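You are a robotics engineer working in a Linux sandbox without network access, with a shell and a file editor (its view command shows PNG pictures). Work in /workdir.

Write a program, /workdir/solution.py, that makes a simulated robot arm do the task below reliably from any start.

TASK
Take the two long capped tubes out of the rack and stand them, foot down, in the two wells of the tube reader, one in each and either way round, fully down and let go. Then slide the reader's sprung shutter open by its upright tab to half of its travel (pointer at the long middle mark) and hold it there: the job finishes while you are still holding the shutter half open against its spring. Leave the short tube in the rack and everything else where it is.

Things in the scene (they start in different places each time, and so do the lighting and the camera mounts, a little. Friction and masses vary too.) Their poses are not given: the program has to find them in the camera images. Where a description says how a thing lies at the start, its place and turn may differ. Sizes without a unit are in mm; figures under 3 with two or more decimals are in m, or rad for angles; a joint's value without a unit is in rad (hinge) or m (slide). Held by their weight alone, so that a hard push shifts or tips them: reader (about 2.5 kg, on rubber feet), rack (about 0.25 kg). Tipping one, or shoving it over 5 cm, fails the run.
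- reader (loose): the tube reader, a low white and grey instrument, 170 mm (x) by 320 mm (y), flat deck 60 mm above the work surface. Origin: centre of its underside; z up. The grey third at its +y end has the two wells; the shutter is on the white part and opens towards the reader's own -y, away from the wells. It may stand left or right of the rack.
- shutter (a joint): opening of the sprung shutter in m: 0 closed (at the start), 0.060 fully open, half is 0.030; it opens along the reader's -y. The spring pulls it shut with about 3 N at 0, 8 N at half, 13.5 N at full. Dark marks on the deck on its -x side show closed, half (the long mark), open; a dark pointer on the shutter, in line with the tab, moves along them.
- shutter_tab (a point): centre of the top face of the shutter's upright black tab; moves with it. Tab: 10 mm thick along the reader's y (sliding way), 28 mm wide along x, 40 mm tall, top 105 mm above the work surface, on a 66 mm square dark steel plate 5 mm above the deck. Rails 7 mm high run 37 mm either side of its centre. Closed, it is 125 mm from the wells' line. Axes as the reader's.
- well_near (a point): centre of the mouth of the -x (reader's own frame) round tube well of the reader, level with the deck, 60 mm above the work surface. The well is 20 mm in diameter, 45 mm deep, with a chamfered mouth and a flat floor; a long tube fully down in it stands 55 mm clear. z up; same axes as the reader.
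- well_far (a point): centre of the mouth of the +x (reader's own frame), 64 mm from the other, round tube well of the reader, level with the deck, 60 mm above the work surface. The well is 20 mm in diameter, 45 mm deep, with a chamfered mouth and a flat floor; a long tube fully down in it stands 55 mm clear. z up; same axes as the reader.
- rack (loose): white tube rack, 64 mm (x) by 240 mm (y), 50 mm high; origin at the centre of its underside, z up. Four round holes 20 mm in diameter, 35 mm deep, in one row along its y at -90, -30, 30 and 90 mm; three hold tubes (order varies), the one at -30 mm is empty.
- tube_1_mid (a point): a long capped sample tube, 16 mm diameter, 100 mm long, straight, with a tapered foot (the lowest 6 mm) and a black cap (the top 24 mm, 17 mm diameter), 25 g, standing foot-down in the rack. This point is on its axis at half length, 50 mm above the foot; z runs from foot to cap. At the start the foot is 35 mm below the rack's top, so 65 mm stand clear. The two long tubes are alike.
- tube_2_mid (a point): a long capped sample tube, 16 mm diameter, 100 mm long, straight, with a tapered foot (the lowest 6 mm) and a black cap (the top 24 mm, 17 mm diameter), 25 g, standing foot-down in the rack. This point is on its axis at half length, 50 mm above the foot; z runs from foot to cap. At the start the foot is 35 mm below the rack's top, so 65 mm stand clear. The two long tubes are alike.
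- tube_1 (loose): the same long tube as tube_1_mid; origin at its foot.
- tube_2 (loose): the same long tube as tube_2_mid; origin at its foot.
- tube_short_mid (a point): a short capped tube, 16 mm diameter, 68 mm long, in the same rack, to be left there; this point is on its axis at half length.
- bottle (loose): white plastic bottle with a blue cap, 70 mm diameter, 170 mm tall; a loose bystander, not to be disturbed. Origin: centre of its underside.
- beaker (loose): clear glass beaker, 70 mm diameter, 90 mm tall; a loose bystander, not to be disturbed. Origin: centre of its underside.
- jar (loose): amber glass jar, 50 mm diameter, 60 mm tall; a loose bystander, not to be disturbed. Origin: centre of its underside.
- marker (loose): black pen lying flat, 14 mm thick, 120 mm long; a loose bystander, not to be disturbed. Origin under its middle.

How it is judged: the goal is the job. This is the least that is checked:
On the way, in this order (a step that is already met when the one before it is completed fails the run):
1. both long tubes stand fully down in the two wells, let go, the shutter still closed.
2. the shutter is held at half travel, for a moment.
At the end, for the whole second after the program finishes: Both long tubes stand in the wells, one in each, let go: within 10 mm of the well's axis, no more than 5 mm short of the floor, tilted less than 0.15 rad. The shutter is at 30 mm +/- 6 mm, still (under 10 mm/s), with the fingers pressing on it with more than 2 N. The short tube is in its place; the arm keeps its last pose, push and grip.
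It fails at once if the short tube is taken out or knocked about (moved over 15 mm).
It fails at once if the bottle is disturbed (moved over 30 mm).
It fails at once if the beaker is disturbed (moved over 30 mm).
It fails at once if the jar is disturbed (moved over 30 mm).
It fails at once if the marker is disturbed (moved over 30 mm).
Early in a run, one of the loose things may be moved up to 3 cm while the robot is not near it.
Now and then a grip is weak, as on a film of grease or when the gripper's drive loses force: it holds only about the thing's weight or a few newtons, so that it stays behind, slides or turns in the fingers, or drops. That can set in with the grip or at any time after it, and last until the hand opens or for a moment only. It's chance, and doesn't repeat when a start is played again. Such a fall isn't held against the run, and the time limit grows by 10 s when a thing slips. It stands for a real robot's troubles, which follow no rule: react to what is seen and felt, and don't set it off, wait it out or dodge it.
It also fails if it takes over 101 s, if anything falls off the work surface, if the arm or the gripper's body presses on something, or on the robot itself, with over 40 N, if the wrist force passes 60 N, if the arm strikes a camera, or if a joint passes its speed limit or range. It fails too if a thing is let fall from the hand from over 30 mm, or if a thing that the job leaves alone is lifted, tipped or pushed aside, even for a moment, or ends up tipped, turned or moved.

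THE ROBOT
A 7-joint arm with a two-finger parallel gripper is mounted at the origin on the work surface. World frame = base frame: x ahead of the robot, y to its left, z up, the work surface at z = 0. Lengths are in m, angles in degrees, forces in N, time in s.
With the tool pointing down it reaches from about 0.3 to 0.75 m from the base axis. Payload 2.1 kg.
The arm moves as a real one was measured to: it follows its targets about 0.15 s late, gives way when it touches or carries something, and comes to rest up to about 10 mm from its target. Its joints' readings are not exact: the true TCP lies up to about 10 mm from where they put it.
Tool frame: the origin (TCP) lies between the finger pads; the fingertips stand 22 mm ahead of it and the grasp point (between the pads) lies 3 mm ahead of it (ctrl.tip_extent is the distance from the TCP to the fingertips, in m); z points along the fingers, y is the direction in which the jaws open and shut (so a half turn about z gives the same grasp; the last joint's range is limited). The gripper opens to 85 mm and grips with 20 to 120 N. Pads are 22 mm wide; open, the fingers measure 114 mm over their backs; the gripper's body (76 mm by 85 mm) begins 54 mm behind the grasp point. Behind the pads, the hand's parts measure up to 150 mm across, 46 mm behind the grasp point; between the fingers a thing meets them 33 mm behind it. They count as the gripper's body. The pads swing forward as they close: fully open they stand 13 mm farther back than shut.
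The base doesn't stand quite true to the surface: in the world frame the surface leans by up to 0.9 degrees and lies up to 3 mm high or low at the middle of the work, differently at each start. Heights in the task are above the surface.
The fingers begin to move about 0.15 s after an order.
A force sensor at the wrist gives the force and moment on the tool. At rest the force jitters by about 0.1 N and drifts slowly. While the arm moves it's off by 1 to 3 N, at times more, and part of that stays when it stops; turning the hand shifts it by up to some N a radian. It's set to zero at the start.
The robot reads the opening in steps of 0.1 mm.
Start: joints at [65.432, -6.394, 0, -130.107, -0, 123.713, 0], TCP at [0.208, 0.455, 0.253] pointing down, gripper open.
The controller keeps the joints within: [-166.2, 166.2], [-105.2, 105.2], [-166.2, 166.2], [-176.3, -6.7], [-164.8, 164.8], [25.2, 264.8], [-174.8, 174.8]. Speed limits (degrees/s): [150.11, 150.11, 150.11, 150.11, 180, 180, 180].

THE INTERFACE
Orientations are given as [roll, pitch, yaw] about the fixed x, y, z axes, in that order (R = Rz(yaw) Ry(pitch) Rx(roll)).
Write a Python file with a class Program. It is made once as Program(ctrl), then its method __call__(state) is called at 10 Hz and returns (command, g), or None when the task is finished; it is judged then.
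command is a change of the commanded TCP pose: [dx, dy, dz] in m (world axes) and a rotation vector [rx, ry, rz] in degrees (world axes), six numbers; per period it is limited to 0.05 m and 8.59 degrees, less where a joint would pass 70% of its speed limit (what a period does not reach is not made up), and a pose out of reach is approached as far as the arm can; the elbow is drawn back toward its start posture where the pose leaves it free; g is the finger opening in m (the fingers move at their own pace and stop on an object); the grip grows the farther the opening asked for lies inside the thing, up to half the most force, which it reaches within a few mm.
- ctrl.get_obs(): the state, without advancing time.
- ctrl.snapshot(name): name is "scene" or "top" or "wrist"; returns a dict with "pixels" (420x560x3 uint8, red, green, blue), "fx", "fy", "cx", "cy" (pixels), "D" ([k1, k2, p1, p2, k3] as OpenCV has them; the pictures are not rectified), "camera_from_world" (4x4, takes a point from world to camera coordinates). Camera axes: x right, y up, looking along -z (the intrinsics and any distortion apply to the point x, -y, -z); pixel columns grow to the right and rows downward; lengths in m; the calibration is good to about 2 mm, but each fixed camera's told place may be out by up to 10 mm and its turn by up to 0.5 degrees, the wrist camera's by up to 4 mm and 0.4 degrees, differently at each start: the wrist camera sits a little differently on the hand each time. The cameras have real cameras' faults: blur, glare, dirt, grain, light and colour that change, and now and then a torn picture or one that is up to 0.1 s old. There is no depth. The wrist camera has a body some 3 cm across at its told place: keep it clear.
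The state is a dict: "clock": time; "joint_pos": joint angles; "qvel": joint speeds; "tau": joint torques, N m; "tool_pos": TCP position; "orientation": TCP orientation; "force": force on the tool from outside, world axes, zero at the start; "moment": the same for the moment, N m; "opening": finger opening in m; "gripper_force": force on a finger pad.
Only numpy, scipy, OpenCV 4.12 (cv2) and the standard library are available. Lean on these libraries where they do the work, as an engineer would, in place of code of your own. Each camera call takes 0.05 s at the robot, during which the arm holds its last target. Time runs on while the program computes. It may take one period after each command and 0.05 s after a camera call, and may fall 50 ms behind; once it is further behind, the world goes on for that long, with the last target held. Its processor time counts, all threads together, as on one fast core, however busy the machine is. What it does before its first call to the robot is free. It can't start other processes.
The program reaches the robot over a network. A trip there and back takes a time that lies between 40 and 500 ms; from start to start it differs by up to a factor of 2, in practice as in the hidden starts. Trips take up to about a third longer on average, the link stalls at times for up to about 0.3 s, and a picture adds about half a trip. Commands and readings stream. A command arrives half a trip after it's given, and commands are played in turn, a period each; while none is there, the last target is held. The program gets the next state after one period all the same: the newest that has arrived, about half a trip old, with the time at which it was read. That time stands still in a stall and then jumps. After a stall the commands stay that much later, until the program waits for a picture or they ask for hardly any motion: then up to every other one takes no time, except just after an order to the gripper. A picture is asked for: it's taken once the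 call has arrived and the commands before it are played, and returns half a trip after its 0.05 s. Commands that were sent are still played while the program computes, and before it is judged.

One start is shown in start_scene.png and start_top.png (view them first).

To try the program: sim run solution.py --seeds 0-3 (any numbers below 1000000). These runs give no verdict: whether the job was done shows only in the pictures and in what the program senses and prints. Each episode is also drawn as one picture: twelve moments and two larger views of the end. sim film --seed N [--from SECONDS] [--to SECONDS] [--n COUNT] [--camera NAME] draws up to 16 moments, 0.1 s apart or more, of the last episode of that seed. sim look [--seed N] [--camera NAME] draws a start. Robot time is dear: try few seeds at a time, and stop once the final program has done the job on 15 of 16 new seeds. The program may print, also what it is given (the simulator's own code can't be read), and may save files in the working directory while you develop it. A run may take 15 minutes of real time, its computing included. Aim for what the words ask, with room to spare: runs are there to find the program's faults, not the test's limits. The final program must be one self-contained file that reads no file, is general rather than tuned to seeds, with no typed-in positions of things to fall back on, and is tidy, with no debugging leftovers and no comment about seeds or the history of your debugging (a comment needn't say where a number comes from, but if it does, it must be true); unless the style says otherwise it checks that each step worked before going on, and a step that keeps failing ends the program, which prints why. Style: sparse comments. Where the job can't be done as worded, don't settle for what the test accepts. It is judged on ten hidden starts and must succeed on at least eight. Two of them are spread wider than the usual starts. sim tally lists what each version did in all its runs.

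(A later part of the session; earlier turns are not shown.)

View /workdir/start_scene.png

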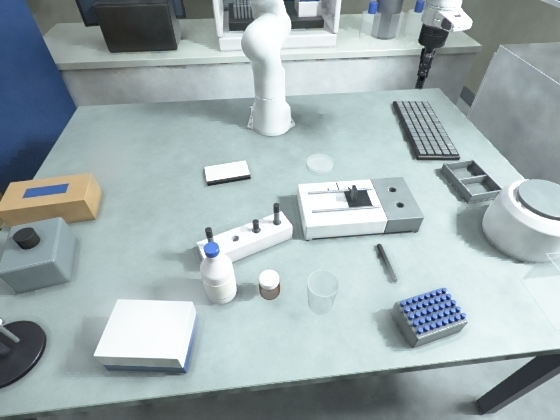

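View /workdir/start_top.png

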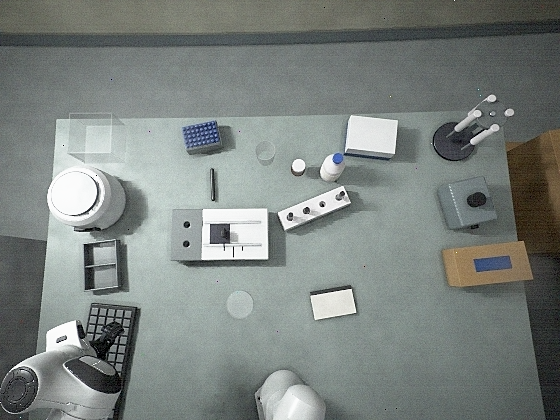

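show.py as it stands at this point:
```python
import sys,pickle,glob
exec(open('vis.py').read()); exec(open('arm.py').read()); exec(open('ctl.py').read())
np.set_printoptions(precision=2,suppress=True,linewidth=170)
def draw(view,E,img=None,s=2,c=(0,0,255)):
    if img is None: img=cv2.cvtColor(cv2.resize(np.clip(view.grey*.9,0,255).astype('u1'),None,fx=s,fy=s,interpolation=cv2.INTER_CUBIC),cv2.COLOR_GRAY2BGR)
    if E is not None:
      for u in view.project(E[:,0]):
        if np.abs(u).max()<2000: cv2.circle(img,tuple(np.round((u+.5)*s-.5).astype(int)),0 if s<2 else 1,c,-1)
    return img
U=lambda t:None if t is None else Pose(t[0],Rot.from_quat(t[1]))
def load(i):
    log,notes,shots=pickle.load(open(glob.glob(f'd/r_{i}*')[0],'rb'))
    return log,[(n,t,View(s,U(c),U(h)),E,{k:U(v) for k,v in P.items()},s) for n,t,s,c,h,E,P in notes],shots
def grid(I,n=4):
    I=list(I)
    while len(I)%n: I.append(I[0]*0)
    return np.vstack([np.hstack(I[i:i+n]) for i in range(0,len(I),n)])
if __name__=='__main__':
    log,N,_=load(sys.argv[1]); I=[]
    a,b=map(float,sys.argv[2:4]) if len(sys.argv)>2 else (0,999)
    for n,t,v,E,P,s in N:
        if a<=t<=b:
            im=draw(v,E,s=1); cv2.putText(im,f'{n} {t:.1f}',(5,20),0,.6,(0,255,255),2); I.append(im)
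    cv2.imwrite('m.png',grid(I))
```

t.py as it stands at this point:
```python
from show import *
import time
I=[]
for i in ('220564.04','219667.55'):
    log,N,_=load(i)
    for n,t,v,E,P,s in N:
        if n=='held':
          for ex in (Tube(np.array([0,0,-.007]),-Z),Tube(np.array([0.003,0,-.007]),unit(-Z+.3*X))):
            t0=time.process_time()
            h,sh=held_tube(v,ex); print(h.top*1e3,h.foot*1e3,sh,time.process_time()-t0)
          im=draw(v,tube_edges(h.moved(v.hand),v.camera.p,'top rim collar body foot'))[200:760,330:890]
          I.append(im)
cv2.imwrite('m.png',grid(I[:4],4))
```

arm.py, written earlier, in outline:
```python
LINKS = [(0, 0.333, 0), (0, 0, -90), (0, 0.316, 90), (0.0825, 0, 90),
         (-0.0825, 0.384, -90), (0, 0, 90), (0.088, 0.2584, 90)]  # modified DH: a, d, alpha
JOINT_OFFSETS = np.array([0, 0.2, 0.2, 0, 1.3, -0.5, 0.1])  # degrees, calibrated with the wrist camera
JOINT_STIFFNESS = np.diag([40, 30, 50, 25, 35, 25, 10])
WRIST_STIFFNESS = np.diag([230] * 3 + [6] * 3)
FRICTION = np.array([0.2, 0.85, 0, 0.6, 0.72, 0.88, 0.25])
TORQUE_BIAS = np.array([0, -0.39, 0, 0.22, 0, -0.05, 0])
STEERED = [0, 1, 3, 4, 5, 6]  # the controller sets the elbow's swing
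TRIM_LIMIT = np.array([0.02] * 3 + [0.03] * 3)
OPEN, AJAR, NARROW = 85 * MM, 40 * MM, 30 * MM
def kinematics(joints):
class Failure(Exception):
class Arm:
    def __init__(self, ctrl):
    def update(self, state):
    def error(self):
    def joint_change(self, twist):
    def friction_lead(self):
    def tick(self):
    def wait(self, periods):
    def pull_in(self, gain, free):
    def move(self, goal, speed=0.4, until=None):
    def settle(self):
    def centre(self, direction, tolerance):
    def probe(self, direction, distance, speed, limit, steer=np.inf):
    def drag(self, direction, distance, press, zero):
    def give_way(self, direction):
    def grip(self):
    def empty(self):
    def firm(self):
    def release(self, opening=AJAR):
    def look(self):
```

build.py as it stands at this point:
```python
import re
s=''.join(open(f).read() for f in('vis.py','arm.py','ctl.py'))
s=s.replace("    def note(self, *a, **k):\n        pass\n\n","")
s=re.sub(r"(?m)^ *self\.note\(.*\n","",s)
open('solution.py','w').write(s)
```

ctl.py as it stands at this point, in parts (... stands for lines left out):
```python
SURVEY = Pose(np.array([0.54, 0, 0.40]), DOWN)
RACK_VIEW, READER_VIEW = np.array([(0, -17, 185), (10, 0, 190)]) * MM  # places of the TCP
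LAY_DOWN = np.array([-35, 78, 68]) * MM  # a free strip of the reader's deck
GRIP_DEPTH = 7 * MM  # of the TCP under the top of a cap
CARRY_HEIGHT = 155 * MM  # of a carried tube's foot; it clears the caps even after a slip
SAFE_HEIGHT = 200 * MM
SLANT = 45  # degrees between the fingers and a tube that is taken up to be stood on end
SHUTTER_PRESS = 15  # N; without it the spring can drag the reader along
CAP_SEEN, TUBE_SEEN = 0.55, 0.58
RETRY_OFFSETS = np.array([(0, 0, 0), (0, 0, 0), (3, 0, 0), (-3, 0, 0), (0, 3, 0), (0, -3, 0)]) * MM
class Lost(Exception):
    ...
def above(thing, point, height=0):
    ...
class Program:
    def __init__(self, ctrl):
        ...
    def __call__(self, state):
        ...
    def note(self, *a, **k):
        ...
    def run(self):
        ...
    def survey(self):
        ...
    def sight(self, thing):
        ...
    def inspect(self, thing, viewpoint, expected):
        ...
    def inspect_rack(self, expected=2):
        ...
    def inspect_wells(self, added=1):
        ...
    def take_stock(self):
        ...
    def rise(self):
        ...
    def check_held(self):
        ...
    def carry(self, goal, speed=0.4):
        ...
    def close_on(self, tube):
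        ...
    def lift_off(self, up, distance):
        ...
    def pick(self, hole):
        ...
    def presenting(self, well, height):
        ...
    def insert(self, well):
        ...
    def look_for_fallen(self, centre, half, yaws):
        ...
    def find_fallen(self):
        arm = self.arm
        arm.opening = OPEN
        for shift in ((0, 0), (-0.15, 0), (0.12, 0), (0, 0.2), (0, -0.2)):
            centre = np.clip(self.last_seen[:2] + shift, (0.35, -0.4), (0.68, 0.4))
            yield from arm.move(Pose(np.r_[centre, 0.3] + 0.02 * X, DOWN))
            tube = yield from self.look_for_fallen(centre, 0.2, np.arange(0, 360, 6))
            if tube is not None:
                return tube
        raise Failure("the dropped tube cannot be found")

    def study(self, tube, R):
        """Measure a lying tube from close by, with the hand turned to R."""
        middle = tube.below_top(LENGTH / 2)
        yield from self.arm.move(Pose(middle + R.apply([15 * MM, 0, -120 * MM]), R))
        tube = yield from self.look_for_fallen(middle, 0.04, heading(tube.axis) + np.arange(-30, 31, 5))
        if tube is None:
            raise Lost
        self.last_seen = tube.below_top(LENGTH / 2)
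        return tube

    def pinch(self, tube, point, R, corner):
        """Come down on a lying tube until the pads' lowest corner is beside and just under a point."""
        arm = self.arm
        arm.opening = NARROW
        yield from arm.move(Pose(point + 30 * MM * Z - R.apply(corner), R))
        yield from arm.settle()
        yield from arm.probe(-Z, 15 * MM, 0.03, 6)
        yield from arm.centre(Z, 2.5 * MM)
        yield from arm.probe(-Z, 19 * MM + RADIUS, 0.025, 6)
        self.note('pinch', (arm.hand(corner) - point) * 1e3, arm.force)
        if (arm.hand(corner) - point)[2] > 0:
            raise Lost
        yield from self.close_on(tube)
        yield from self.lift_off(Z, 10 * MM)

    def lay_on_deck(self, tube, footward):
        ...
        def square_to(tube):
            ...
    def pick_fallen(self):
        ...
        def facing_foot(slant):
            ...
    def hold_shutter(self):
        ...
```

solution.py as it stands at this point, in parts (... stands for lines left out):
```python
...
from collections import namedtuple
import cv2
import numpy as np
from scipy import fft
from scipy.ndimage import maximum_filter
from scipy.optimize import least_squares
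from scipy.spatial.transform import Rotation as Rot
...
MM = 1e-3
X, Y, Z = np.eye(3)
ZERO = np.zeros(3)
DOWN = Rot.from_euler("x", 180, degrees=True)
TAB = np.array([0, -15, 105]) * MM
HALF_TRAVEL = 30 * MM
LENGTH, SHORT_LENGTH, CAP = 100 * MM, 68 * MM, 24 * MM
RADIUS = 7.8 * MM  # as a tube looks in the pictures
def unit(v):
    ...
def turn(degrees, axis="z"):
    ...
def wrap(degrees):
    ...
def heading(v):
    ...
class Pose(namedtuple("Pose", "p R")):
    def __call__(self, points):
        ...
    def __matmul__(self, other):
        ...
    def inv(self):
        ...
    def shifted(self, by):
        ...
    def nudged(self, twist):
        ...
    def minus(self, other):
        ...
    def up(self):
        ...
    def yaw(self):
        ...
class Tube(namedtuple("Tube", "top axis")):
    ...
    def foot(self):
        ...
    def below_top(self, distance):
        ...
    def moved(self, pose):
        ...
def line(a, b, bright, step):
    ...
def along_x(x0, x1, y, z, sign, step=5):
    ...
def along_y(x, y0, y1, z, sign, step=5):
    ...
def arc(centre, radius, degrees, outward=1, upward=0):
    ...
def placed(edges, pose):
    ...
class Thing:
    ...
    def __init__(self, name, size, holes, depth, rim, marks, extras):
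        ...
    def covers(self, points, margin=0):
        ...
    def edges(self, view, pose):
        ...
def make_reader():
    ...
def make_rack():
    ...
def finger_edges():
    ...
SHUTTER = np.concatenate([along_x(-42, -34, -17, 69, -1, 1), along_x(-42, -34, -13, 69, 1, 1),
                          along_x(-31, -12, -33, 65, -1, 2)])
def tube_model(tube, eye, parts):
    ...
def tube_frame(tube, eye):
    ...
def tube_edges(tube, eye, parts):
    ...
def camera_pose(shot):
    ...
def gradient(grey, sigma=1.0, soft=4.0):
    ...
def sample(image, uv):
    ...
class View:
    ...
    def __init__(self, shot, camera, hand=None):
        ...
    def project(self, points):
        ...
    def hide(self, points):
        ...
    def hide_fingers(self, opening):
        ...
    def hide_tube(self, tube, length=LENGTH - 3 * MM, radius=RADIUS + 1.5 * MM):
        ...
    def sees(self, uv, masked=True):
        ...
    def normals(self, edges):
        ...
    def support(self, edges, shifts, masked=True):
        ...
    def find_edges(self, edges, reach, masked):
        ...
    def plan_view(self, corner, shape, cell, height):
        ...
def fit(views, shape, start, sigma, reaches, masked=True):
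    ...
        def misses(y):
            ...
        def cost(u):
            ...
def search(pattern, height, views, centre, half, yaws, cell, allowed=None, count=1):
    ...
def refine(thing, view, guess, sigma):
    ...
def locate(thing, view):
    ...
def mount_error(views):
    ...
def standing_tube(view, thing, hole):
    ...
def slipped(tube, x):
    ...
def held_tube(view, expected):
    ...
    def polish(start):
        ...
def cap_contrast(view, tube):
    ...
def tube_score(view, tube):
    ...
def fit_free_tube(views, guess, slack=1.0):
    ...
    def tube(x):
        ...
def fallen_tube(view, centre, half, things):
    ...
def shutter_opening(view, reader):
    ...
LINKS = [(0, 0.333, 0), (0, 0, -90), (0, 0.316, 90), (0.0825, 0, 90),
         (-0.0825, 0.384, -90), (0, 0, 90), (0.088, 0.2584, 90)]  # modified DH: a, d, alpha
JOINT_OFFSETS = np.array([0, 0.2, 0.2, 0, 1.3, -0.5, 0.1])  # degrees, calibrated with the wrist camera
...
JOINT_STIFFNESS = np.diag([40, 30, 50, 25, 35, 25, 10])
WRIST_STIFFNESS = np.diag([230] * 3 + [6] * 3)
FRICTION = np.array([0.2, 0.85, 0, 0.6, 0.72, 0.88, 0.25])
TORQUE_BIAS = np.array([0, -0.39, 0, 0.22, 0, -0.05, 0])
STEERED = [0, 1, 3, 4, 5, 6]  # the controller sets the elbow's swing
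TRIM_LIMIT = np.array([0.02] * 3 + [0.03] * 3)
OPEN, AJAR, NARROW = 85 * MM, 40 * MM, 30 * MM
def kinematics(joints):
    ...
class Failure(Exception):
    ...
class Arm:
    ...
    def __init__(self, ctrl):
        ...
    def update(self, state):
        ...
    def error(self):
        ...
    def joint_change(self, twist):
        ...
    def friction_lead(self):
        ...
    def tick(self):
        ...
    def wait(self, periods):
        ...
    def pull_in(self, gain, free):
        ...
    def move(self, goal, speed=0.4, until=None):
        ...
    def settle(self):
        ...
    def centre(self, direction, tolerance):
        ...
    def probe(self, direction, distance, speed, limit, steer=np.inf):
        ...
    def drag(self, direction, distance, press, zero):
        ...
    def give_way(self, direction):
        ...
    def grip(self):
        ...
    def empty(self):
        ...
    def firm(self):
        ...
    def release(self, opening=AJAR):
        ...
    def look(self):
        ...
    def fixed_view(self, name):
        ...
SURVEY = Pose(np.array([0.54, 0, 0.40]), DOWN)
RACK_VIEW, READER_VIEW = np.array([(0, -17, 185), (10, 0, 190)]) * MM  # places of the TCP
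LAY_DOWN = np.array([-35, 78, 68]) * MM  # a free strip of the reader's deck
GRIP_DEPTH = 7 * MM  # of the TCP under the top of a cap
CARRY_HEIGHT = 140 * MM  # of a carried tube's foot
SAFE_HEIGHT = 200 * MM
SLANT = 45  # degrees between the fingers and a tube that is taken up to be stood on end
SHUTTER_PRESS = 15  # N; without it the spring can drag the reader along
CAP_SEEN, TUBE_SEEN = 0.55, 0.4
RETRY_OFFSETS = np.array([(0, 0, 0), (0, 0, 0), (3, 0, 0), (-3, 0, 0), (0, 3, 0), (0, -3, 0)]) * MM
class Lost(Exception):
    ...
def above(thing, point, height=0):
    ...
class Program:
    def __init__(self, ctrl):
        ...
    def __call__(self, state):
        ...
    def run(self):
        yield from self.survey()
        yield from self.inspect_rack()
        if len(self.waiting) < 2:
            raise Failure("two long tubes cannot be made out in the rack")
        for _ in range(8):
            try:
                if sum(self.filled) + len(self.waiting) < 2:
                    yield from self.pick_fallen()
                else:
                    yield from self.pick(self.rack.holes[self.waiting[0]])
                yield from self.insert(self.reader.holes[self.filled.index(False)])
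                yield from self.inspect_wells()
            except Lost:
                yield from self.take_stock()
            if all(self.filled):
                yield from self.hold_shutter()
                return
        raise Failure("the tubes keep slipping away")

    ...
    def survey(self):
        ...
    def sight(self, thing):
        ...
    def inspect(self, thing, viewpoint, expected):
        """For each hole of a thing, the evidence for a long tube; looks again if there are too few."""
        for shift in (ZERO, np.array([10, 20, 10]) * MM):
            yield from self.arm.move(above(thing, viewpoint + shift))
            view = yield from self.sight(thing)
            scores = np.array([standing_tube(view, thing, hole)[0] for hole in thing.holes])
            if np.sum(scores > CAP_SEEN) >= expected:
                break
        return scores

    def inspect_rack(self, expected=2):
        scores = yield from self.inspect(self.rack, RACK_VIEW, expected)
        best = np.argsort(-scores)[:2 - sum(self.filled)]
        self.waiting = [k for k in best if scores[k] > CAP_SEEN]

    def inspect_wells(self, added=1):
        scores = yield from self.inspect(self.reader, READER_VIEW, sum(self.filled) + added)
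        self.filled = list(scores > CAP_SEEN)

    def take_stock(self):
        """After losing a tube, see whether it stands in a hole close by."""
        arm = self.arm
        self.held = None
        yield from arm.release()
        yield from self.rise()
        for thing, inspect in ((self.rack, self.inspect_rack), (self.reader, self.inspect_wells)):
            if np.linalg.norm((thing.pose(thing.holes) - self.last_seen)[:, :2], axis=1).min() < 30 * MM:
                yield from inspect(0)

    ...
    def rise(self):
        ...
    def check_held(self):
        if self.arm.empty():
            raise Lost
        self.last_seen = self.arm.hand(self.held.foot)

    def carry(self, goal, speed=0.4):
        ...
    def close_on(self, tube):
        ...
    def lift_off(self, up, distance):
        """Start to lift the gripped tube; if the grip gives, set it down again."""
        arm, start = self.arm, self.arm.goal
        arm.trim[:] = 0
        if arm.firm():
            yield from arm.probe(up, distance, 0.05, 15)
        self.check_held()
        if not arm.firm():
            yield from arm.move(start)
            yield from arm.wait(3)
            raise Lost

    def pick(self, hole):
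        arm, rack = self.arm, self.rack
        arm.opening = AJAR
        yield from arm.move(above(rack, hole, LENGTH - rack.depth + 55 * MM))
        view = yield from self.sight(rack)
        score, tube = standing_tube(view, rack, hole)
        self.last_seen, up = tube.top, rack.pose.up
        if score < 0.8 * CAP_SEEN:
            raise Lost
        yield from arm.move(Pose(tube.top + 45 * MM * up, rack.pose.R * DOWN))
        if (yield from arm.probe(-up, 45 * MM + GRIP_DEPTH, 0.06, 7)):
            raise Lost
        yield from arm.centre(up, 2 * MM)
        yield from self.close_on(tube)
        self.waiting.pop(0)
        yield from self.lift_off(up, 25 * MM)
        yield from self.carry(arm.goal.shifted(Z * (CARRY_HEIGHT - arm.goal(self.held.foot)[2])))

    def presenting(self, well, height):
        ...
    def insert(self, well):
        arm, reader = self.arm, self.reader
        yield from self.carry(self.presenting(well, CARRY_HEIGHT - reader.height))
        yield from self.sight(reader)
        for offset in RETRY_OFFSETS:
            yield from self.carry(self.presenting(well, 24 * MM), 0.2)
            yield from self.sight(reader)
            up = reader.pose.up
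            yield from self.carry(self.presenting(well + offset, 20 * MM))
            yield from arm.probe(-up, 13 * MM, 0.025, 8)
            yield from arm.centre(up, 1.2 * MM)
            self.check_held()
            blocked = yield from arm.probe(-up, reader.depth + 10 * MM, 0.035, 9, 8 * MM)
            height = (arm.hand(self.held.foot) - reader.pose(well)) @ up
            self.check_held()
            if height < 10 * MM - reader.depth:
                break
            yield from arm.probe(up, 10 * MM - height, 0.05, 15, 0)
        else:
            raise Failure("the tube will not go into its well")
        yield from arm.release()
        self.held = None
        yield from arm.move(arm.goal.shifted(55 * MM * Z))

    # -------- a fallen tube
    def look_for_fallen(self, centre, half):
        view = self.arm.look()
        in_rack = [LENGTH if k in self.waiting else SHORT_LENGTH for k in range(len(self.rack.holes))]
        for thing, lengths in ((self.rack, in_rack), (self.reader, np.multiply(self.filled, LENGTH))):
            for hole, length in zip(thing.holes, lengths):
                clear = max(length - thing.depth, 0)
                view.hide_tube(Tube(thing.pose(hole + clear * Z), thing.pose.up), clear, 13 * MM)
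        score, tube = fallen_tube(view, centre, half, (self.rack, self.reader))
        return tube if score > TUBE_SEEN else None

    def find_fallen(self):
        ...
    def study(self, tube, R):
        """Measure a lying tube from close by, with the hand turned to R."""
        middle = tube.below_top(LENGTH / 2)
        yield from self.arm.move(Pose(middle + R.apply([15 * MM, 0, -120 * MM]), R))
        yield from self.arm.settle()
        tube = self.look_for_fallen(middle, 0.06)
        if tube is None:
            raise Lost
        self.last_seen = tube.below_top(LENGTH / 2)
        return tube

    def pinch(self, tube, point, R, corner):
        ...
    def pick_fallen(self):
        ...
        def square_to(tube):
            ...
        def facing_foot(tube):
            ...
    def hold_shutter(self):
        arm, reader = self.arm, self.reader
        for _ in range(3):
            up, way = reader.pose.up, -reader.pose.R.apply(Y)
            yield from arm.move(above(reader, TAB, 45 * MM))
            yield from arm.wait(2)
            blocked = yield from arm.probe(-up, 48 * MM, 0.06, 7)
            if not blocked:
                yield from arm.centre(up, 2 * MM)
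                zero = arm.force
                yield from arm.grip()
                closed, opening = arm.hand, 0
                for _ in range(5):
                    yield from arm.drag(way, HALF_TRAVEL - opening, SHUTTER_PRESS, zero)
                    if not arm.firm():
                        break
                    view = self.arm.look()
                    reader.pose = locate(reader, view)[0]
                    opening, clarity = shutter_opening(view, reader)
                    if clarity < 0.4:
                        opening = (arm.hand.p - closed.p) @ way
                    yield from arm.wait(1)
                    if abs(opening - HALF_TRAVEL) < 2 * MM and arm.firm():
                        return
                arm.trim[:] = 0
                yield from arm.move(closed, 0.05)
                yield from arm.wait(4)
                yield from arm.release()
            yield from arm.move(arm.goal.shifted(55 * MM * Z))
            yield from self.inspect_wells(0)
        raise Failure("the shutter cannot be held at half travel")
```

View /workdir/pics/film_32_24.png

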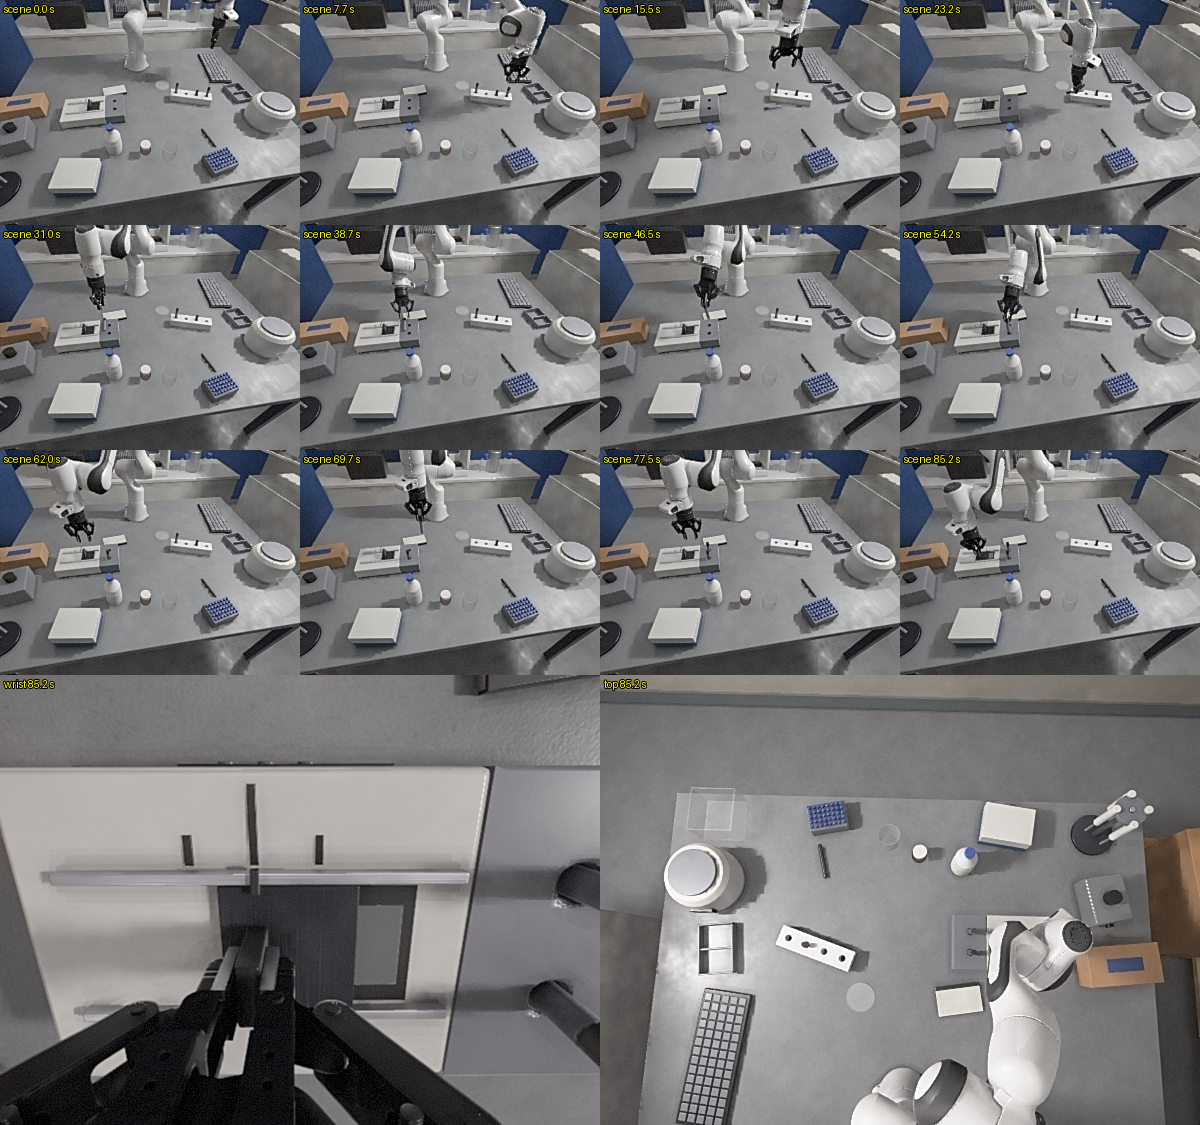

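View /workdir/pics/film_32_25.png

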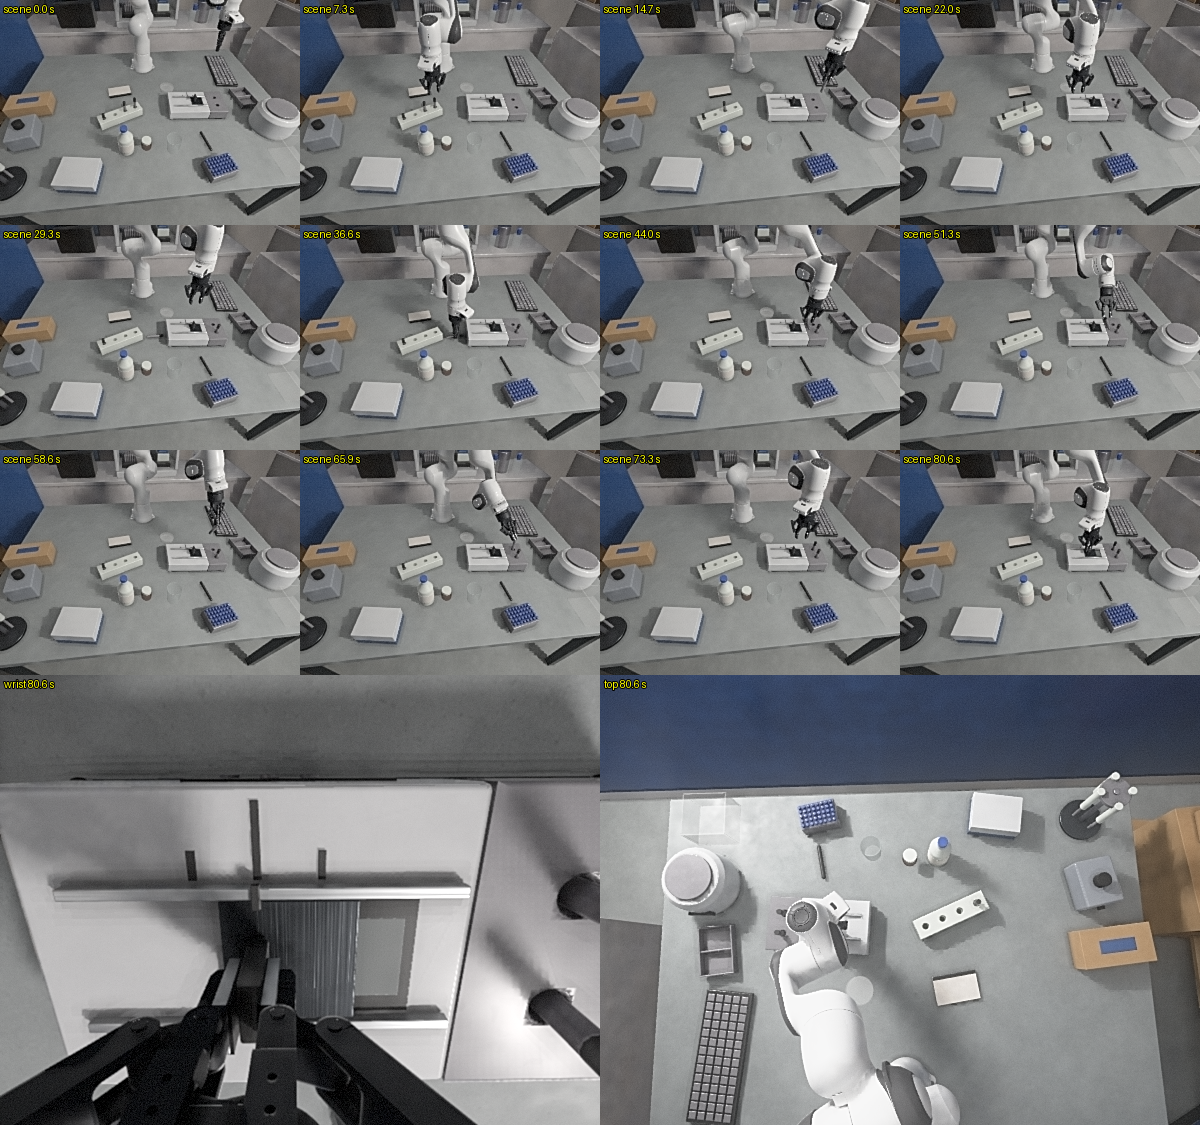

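```bash
cd /workdir && cat > t.py <<'E'
from show import *
I=[];seen=set()
for f in sorted(glob.glob('d/r_*')):
    log,notes,shots=pickle.load(open(f,'rb'))
    for s in shots[:6]:
        c=camera_pose(s)
        if c.p[2]>.9 and abs(c.up[2])>.9:
            v=View(s,c); im=v.plan_view((0.15,-.6),(380,600),.002,0.03)[0]
            im=cv2.cvtColor(np.clip(im,0,255).astype('u1'),8)
            G=np.array([l[1] for l in log]); cv2.polylines(im,[np.int32((G[:,:2]-[.15,-.6])/.002)],False,(0,0,255))
            I.append(cv2.resize(im,None,fx=.75,fy=.75)); break
print(len(I)); cv2.imwrite('m.png',grid(I,7))
E
python3 t.py
```

View /workdir/m.png

```text
19
```

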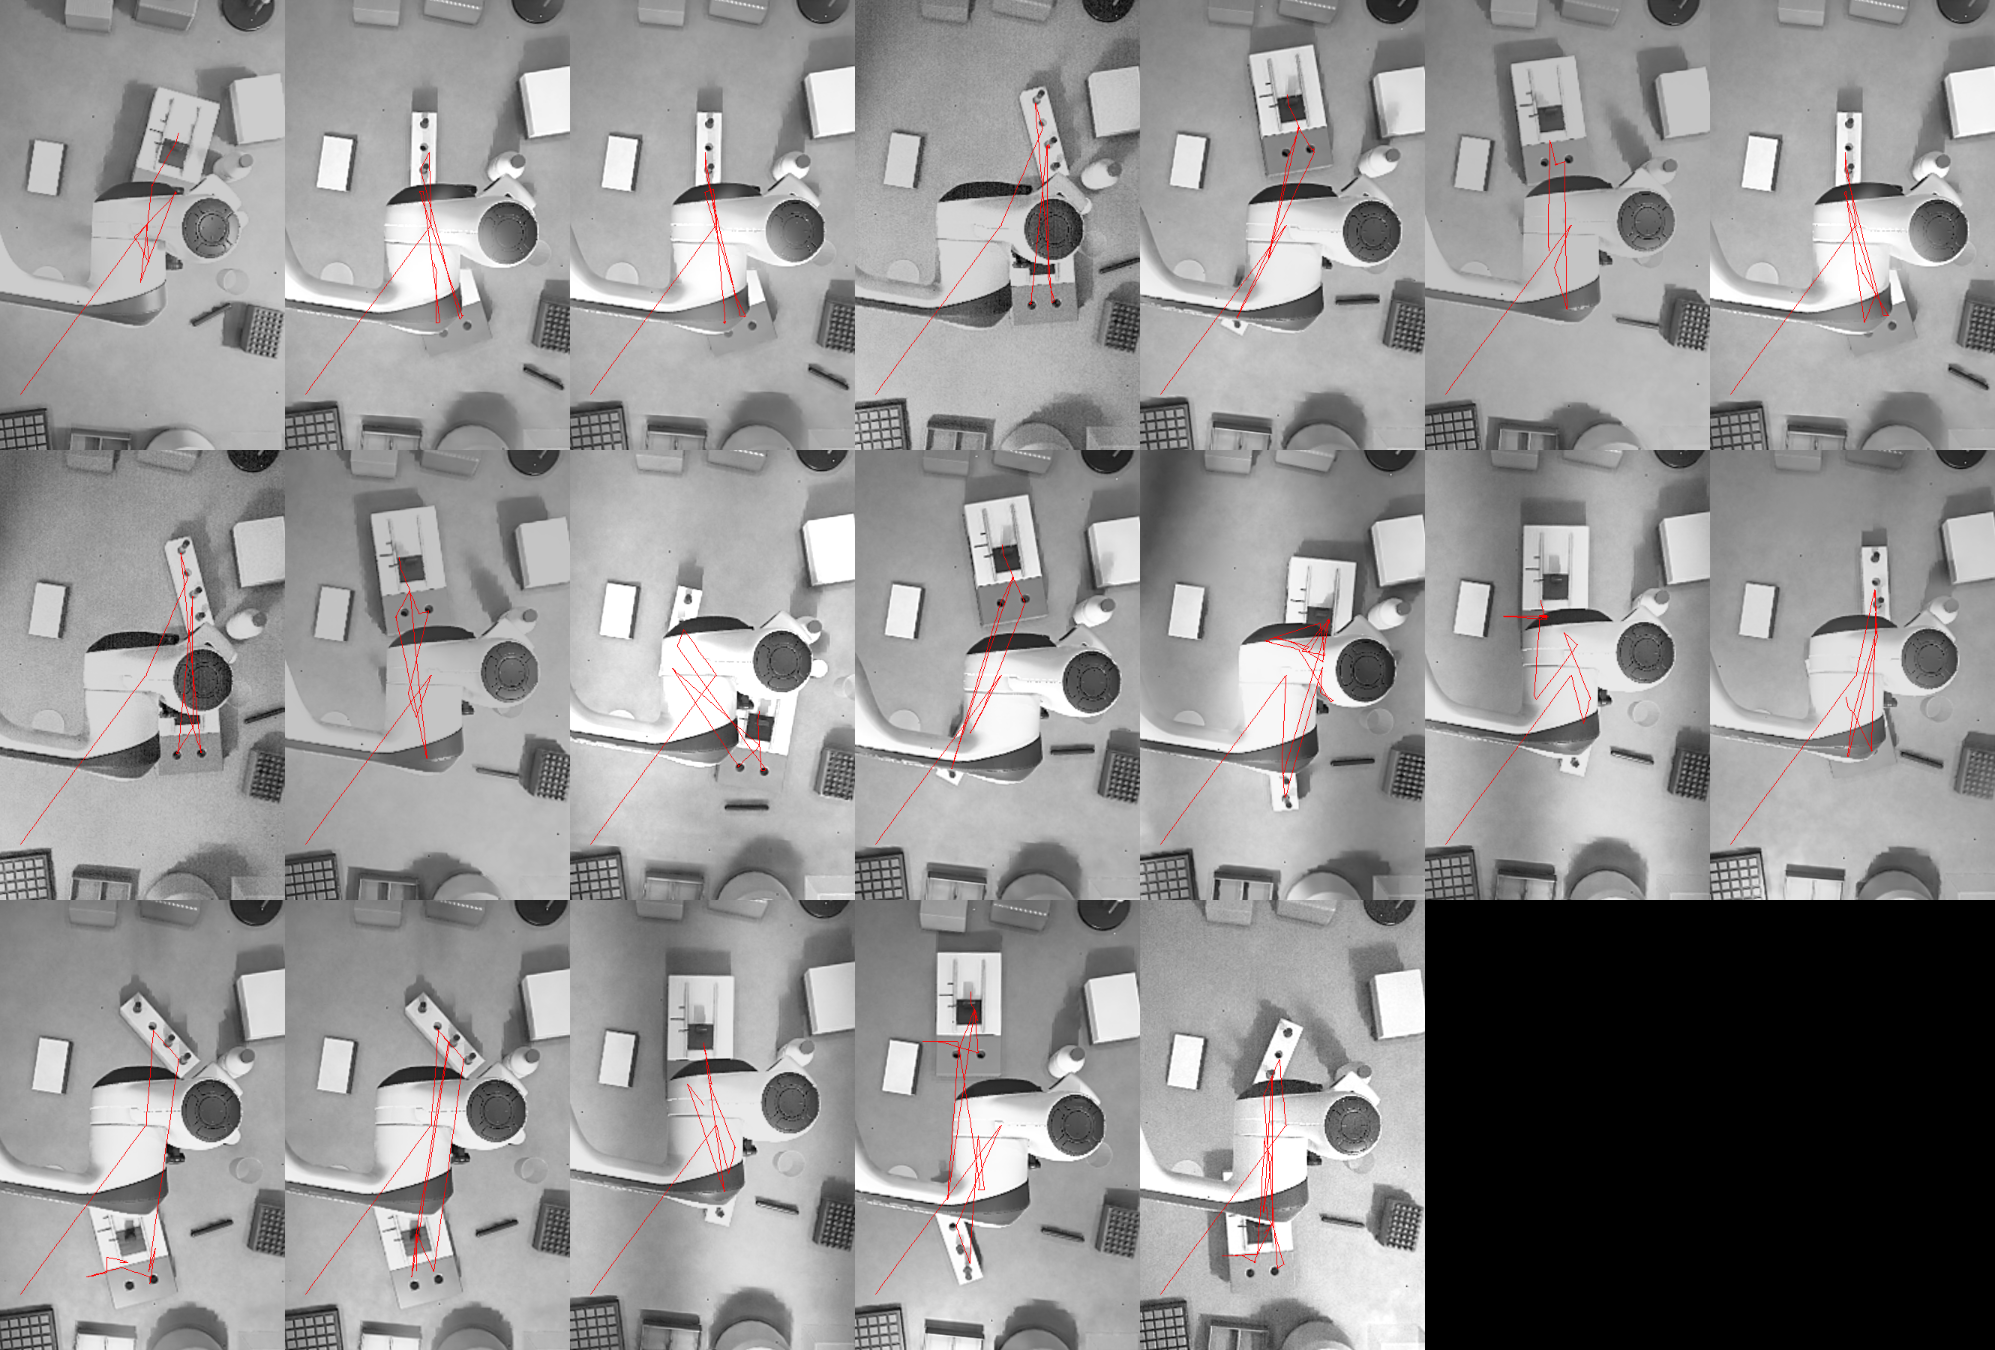

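```bash
cd /workdir && python3 - <<'E' &&
s=open('ctl.py').read()
def R(a,b):
    global s
    assert a in s,a
    s=s.replace(a,b)
R('''        for shift in (ZERO, np.array([10, 20, 10]) * MM):''','''        scores = 0
        for shift in (ZERO, np.array([10, 20, 10]) * MM):''')
R("scores = np.array([standing_tube(view, thing, hole)[0] for hole in thing.holes])","scores = np.maximum(scores, [standing_tube(view, thing, hole)[0] for hole in thing.holes])")
R('''    def inspect_rack(self, expected=2):
        scores = yield from self.inspect(self.rack, RACK_VIEW, expected)
        best = np.argsort(-scores)[:2 - sum(self.filled)]
        self.waiting = [k for k in best if scores[k] > CAP_SEEN]

    def inspect_wells(self, added=1):
        scores = yield from self.inspect(self.reader, READER_VIEW, sum(self.filled) + added)
''','''    def inspect_rack(self):
        wanted = 2 - sum(self.filled)
        scores = yield from self.inspect(self.rack, RACK_VIEW, wanted)
        self.waiting = [k for k in np.argsort(-scores)[:wanted] if scores[k] > CAP_SEEN]

    def inspect_wells(self):
        scores = yield from self.inspect(self.reader, READER_VIEW, min(sum(self.filled) + 1, 2))
''')
R("yield from inspect(0)","yield from inspect()");R("self.inspect_wells(0)","self.inspect_wells()")
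R('''            except Lost:
''','''            except Lost as trouble:
                print(f"At {self.arm.state['clock']:.0f} s {trouble}; taking stock.")
''')
R('''        if self.arm.empty():
            raise Lost''','''        if self.arm.empty():
            raise Lost("the fingers were empty")''')
R('''            yield from arm.wait(3)
            raise Lost''','''            yield from arm.wait(3)
            raise Lost("the grip was weak")''')
R('''CAP_SEEN:
            raise Lost''','''CAP_SEEN:
            raise Lost("the tube was not in its hole")''')
R('''0.06, 7)):
            raise Lost''','''0.06, 7)):
            raise Lost("the fingers were blocked over the rack")''')
R('''        if tube is None:
            raise Lost''','''        if score < 0.85 * TUBE_SEEN:
            raise Lost("the lying tube was not where expected")''')
R('''[2] > 0:
            raise Lost''','''[2] > 0:
            raise Lost("the fingers were blocked over the lying tube")''')
R("        return tube if score > TUBE_SEEN else None","        return score, tube")
R('''            tube = yield from self.look_for_fallen(centre, 0.2, np.arange(0, 360, 6))
            if tube is not None:''','''            score, tube = yield from self.look_for_fallen(centre, 0.2, np.arange(0, 360, 6))
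            if score > TUBE_SEEN:''')
R("        tube = yield from self.look_for_fallen(middle","        score, tube = yield from self.look_for_fallen(middle")
R("19 * MM + RADIUS, 0.025, 6)","18 * MM + RADIUS, 0.018, 5)")
R('''                    if abs(opening - HALF_TRAVEL) < 2 * MM and arm.firm():
''','''                    if abs(opening - HALF_TRAVEL) < 2 * MM and arm.firm():
                        print(f"Both tubes are in; holding the shutter at {opening / MM:.1f} mm.")
''')
R('''                    reader.pose = locate(reader, view)[0]
''','''                    pose, share = locate(reader, view)
                    if share > 0.5:
                        reader.pose = pose
''')
R("if clarity < 0.4:","if share <= 0.5 or clarity < 0.4:")
R('''            yield from arm.move(arm.goal.shifted(55 * MM * Z))
            yield from self.inspect_wells()
''','''            print("The shutter could not be held; letting go and looking again.")
            yield from arm.move(arm.goal.shifted(55 * MM * Z))
            yield from self.inspect_wells()
''')
R('raise Failure("the tubes keep slipping away")','raise Failure("a tube could not be placed after repeated tries")')
open('ctl.py','w').write(s)
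E
python3 build.py && python3 -m pyflakes solution.py; sed -n '/^# ---* task/,$p' solution.py; awk 'length>115' solution.py
```

```text
# ---------------------------------------------------------------- task

SURVEY = Pose(np.array([0.54, 0, 0.40]), DOWN)
RACK_VIEW, READER_VIEW = np.array([(0, -17, 185), (10, 0, 190)]) * MM  # places of the TCP
LAY_DOWN = np.array([-35, 78, 68]) * MM  # a free strip of the reader's deck
GRIP_DEPTH = 7 * MM  # of the TCP under the top of a cap
CARRY_HEIGHT = 155 * MM  # of a carried tube's foot; it clears the caps even after a slip
SAFE_HEIGHT = 200 * MM
SLANT = 45  # degrees between the fingers and a tube that is taken up to be stood on end
SHUTTER_PRESS = 15  # N; without it the spring can drag the reader along
CAP_SEEN, TUBE_SEEN = 0.55, 0.58
RETRY_OFFSETS = np.array([(0, 0, 0), (0, 0, 0), (3, 0, 0), (-3, 0, 0), (0, 3, 0), (0, -3, 0)]) * MM


class Lost(Exception):
    """The tube is not, or no longer, in the fingers."""


def above(thing, point, height=0):
    """Hand pointing down, square to a thing, over one of its points."""
    return Pose(thing.pose(point + height * Z), thing.pose.R * DOWN)


class Program:
    def __init__(self, ctrl):
        self.arm = Arm(ctrl)
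        self.tip = ctrl.tip_extent
        self.rack, self.reader = make_rack(), make_reader()
        self.waiting = []  # the rack's holes with a long tube in them
        self.filled = [False, False]
        self.held = None  # in the tool frame
        self.last_seen = None
        self.steps = self.run()

    def __call__(self, state):
        self.arm.update(state)
        try:
            return next(self.steps, None)
        except Failure as failure:
            print("Stopped:", failure)
            return None

    def run(self):
        yield from self.survey()
        yield from self.inspect_rack()
        if len(self.waiting) < 2:
            raise Failure("two long tubes cannot be made out in the rack")
        for _ in range(8):
            try:
                if sum(self.filled) + len(self.waiting) < 2:
                    yield from self.pick_fallen()
                else:
                    yield from self.pick(self.rack.holes[self.waiting[0]])
                yield from self.insert(self.reader.holes[self.filled.index(False)])
                yield from self.inspect_wells()
            except Lost as trouble:
                print(f"At {self.arm.state['clock']:.0f} s {trouble}; taking stock.")
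                yield from self.take_stock()
            if all(self.filled):
                yield from self.hold_shutter()
                return
        raise Failure("a tube could not be placed after repeated tries")

    # -------- looking

    def survey(self):
        """Find the rack and the reader roughly, and calibrate the wrist camera on the fingers."""
        arm, reader, rack = self.arm, self.reader, self.rack
        first = arm.look()
        yield from arm.move(SURVEY, 0.55)
        yield from arm.settle()
        wrist = arm.look()
        offset, share = mount_error([first, wrist])
        if share > 0.5:
            arm.mount = arm.told_mount.shifted(offset)
        views = [wrist, arm.fixed_view("top"), arm.fixed_view("scene")]
        window = (views, (0.55, 0), (0.25, 0.45), np.arange(-80, 81, 4), 5 * MM)
        _, reader.pose = search(reader.pattern, reader.height, *window)[0]
        _, rack.pose = search(rack.pattern, rack.height, *window, lambda xy: ~reader.covers(xy, 20 * MM))[0]

    def sight(self, thing):
        """Take a wrist picture; update the pose of the thing, and of the held tube, from it."""
        yield from self.arm.settle()
        for _ in range(4):
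            view = self.arm.look()
            if self.held is not None:
                self.check_held()
                held, share = held_tube(view, self.held)
                if share > 0.5:
                    self.held = held
                view.hide_tube(self.held.moved(view.hand))
            pose, share = locate(thing, view)
            if share > 0.5:
                thing.pose, thing.known = pose, True
                return view
            yield from self.arm.wait(2)
        raise Failure(f"the {thing.name} cannot be made out")

    def inspect(self, thing, viewpoint, expected):
        """For each hole of a thing, the evidence for a long tube; looks again if there are too few."""
        scores = 0
        for shift in (ZERO, np.array([10, 20, 10]) * MM):
            yield from self.arm.move(above(thing, viewpoint + shift))
            view = yield from self.sight(thing)
            scores = np.maximum(scores, [standing_tube(view, thing, hole)[0] for hole in thing.holes])
            if np.sum(scores > CAP_SEEN) >= expected:
                break
        return scores

    def inspect_rack(self):
        wanted = 2 - sum(self.filled)
        scores = yield from self.inspect(self.rack, RACK_VIEW, wanted)
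        self.waiting = [k for k in np.argsort(-scores)[:wanted] if scores[k] > CAP_SEEN]

    def inspect_wells(self):
        scores = yield from self.inspect(self.reader, READER_VIEW, min(sum(self.filled) + 1, 2))
        self.filled = list(scores > CAP_SEEN)

    def take_stock(self):
        """After losing a tube, see whether it stands in a hole close by."""
        arm = self.arm
        self.held = None
        yield from arm.release()
        yield from self.rise()
        for thing, inspect in ((self.rack, self.inspect_rack), (self.reader, self.inspect_wells)):
            if np.linalg.norm((thing.pose(thing.holes) - self.last_seen)[:, :2], axis=1).min() < 30 * MM:
                yield from inspect()

    # -------- tubes

    def rise(self):
        yield from self.arm.move(self.arm.goal.shifted(Z * max(0, SAFE_HEIGHT - self.arm.goal.p[2])))

    def check_held(self):
        if self.arm.empty():
            raise Lost("the fingers were empty")
        self.last_seen = self.arm.hand(self.held.foot)

    def carry(self, goal, speed=0.4):
        yield from self.arm.move(goal, speed, self.check_held)

    def close_on(self, tube):
        """Grip a tube and note where it lies in the hand."""
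        yield from self.arm.grip()
        top, axis = tube.moved(self.arm.hand.inv())
        self.held = Tube(top * [1, 0, 1], unit(axis * [1, 0, 1]))
        self.check_held()

    def lift_off(self, up, distance):
        """Start to lift the gripped tube; if the grip gives, set it down again."""
        arm, start = self.arm, self.arm.goal
        arm.trim[:] = 0
        if arm.firm():
            yield from arm.probe(up, distance, 0.05, 15)
        self.check_held()
        if not arm.firm():
            yield from arm.move(start)
            yield from arm.wait(3)
            raise Lost("the grip was weak")

    def pick(self, hole):
        arm, rack = self.arm, self.rack
        arm.opening = AJAR
        yield from arm.move(above(rack, hole, LENGTH - rack.depth + 55 * MM))
        view = yield from self.sight(rack)
        score, tube = standing_tube(view, rack, hole)
        self.last_seen, up = tube.top, rack.pose.up
        if score < 0.8 * CAP_SEEN:
            raise Lost("the tube was not in its hole")
        yield from arm.move(Pose(tube.top + 45 * MM * up, rack.pose.R * DOWN))
        if (yield from arm.probe(-up, 45 * MM + GRIP_DEPTH, 0.06, 7)):
            raise Lost("the fingers were blocked over the rack")
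        yield from arm.centre(up, 2 * MM)
        yield from self.close_on(tube)
        self.waiting.pop(0)
        yield from self.lift_off(up, 25 * MM)
        yield from self.carry(arm.goal.shifted(Z * (CARRY_HEIGHT - arm.goal(self.held.foot)[2])))

    def presenting(self, well, height):
        """The hand's pose that holds the tube upright with its foot this high over a well."""
        reader = self.reader.pose
        # A slanted hand leans towards the robot's base.
        facing = heading(reader(well)) - reader.yaw if self.held.axis[0] > 0.35 else 0
        R = reader.R * turn(facing) * DOWN * Rot.align_vectors(-Z, self.held.axis)[0]
        return Pose(reader(well + height * Z) - R.apply(self.held.foot), R)

    def insert(self, well):
        arm, reader = self.arm, self.reader
        yield from self.carry(self.presenting(well, CARRY_HEIGHT - reader.height))
        yield from self.sight(reader)
        for offset in RETRY_OFFSETS:
            yield from self.carry(self.presenting(well, 24 * MM), 0.2)
            yield from self.sight(reader)
            up = reader.pose.up
            yield from self.carry(self.presenting(well + offset, 20 * MM))
            yield from arm.probe(-up, 13 * MM, 0.025, 8)
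            yield from arm.centre(up, 1.2 * MM)
            self.check_held()
            yield from arm.probe(-up, reader.depth + 10 * MM, 0.035, 9, 8 * MM)
            height = (arm.hand(self.held.foot) - reader.pose(well)) @ up
            self.check_held()
            if height < 10 * MM - reader.depth:
                break
            yield from arm.probe(up, 10 * MM - height, 0.05, 15, 0)
        else:
            raise Failure("the tube will not go into its well")
        yield from arm.release()
        self.held = None
        yield from arm.move(arm.goal.shifted(55 * MM * Z))

    # -------- a fallen tube

    def look_for_fallen(self, centre, half, yaws):
        yield from self.arm.settle()
        view = self.arm.look()
        pose, share = locate(self.reader, view)
        if share > 0.7:
            self.reader.pose, self.reader.known = pose, True
        in_rack = [LENGTH if k in self.waiting else SHORT_LENGTH for k in range(len(self.rack.holes))]
        for thing, lengths in ((self.rack, in_rack), (self.reader, np.multiply(self.filled, LENGTH))):
            for hole, length in zip(thing.holes, lengths):
                if length:
                    clear = length - thing.depth
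                    view.hide_tube(Tube(thing.pose(hole + clear * Z), thing.pose.up), clear, 11 * MM)
        score, tube = fallen_tube(view, centre, half, (self.rack, self.reader), yaws)
        return score, tube

    def find_fallen(self):
        arm = self.arm
        arm.opening = OPEN
        for shift in ((0, 0), (-0.15, 0), (0.12, 0), (0, 0.2), (0, -0.2)):
            centre = np.clip(self.last_seen[:2] + shift, (0.35, -0.4), (0.68, 0.4))
            yield from arm.move(Pose(np.r_[centre, 0.3] + 0.02 * X, DOWN))
            score, tube = yield from self.look_for_fallen(centre, 0.2, np.arange(0, 360, 6))
            if score > TUBE_SEEN:
                return tube
        raise Failure("the dropped tube cannot be found")

    def study(self, tube, R):
        """Measure a lying tube from close by, with the hand turned to R."""
        middle = tube.below_top(LENGTH / 2)
        yield from self.arm.move(Pose(middle + R.apply([15 * MM, 0, -120 * MM]), R))
        score, tube = yield from self.look_for_fallen(middle, 0.04, heading(tube.axis) + np.arange(-30, 31, 5))
        if score < 0.85 * TUBE_SEEN:
            raise Lost("the lying tube was not where expected")
        self.last_seen = tube.below_top(LENGTH / 2)
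        return tube

    def pinch(self, tube, point, R, corner):
        """Come down on a lying tube until the pads' lowest corner is beside and just under a point."""
        arm = self.arm
        arm.opening = NARROW
        yield from arm.move(Pose(point + 30 * MM * Z - R.apply(corner), R))
        yield from arm.settle()
        yield from arm.probe(-Z, 15 * MM, 0.03, 6)
        yield from arm.centre(Z, 2.5 * MM)
        yield from arm.probe(-Z, 18 * MM + RADIUS, 0.018, 5)
        if (arm.hand(corner) - point)[2] > 0:
            raise Lost("the fingers were blocked over the lying tube")
        yield from self.close_on(tube)
        yield from self.lift_off(Z, 10 * MM)

    def lay_on_deck(self, tube, footward):
        """Move a lying tube to the free strip of the deck, with its foot along this heading."""
        arm, reader = self.arm, self.reader

        def square_to(tube):
            radial = heading(tube.top)
            return turn(radial + wrap(2 * (heading(tube.axis) - radial)) / 2) * DOWN

        tube = yield from self.study(tube, square_to(tube))
        yield from self.pinch(tube, tube.below_top(LENGTH / 2), square_to(tube), self.tip * Z)
        yield from self.carry(arm.goal.shifted(Z * (0.16 - arm.goal.p[2])))
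        side = np.sign(self.held.axis[0])
        R = turn(footward + 180 * (side > 0)) * DOWN * Rot.align_vectors(side * X, self.held.axis)[0]
        middle = self.held.below_top(LENGTH / 2)
        yield from self.carry(Pose(reader.pose(LAY_DOWN + 75 * MM * Z) - R.apply(middle), R))
        yield from arm.wait(2)
        yield from arm.probe(-Z, 60 * MM, 0.08, 8)
        yield from arm.centre(Z, 2.5 * MM)
        yield from arm.probe(-Z, 25 * MM, 0.03, 5)
        self.check_held()
        tube = self.held.moved(arm.hand)
        yield from arm.release(NARROW)
        self.held = None
        yield from self.rise()
        return tube

    def pick_fallen(self):
        """Take a dropped tube at a slant from the deck, where it lies with its cap towards the robot."""
        arm, reader = self.arm, self.reader
        tube = yield from self.find_fallen()
        spot = reader.pose(LAY_DOWN)
        # The last joint cannot turn the camera straight away from the base.
        radial = heading(spot)
        skew = wrap(reader.pose.yaw - radial)
        footward = radial + np.copysign(max(abs(skew), 22), skew)
        astray = np.linalg.norm(tube.below_top(LENGTH / 2) - spot) > 22 * MM
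        if astray or abs(wrap(heading(-tube.axis) - footward)) > 14:
            tube = yield from self.lay_on_deck(tube, footward)

        def facing_foot(slant):
            return turn(heading(tube.axis)) * DOWN * turn(-slant, "y")

        yield from arm.move(Pose(arm.goal.p, facing_foot(0)))
        tube = yield from self.study(tube, facing_foot(SLANT))
        yield from self.pinch(tube, tube.below_top(CAP / 2), facing_foot(SLANT), 10 * MM * X + self.tip * Z)
        yield from self.carry(arm.goal.shifted(60 * MM * Z))
        yield from self.carry(Pose(arm.goal.p + 80 * MM * Z, facing_foot(0)))
        yield from self.carry(Pose(arm.goal.p, turn(radial) * DOWN))

    # -------- the shutter

    def hold_shutter(self):
        arm, reader = self.arm, self.reader
        for _ in range(3):
            up, way = reader.pose.up, -reader.pose.R.apply(Y)
            yield from arm.move(above(reader, TAB, 45 * MM))
            yield from arm.wait(2)
            blocked = yield from arm.probe(-up, 48 * MM, 0.06, 7)
            if not blocked:
                yield from arm.centre(up, 2 * MM)
                zero = arm.force
                yield from arm.grip()
                closed, opening = arm.hand, 0
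                for _ in range(5):
                    yield from arm.drag(way, HALF_TRAVEL - opening, SHUTTER_PRESS, zero)
                    if not arm.firm():
                        break
                    view = self.arm.look()
                    pose, share = locate(reader, view)
                    if share > 0.5:
                        reader.pose = pose
                    opening, clarity = shutter_opening(view, reader)
                    if share <= 0.5 or clarity < 0.4:
                        opening = (arm.hand.p - closed.p) @ way
                    yield from arm.wait(1)
                    if abs(opening - HALF_TRAVEL) < 2 * MM and arm.firm():
                        print(f"Both tubes are in; holding the shutter at {opening / MM:.1f} mm.")
                        return
                arm.trim[:] = 0
                yield from arm.move(closed, 0.05)
                yield from arm.wait(4)
                yield from arm.release()
            print("The shutter could not be held; letting go and looking again.")
            yield from arm.move(arm.goal.shifted(55 * MM * Z))
            yield from self.inspect_wells()
        raise Failure("the shutter cannot be held at half travel")
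```

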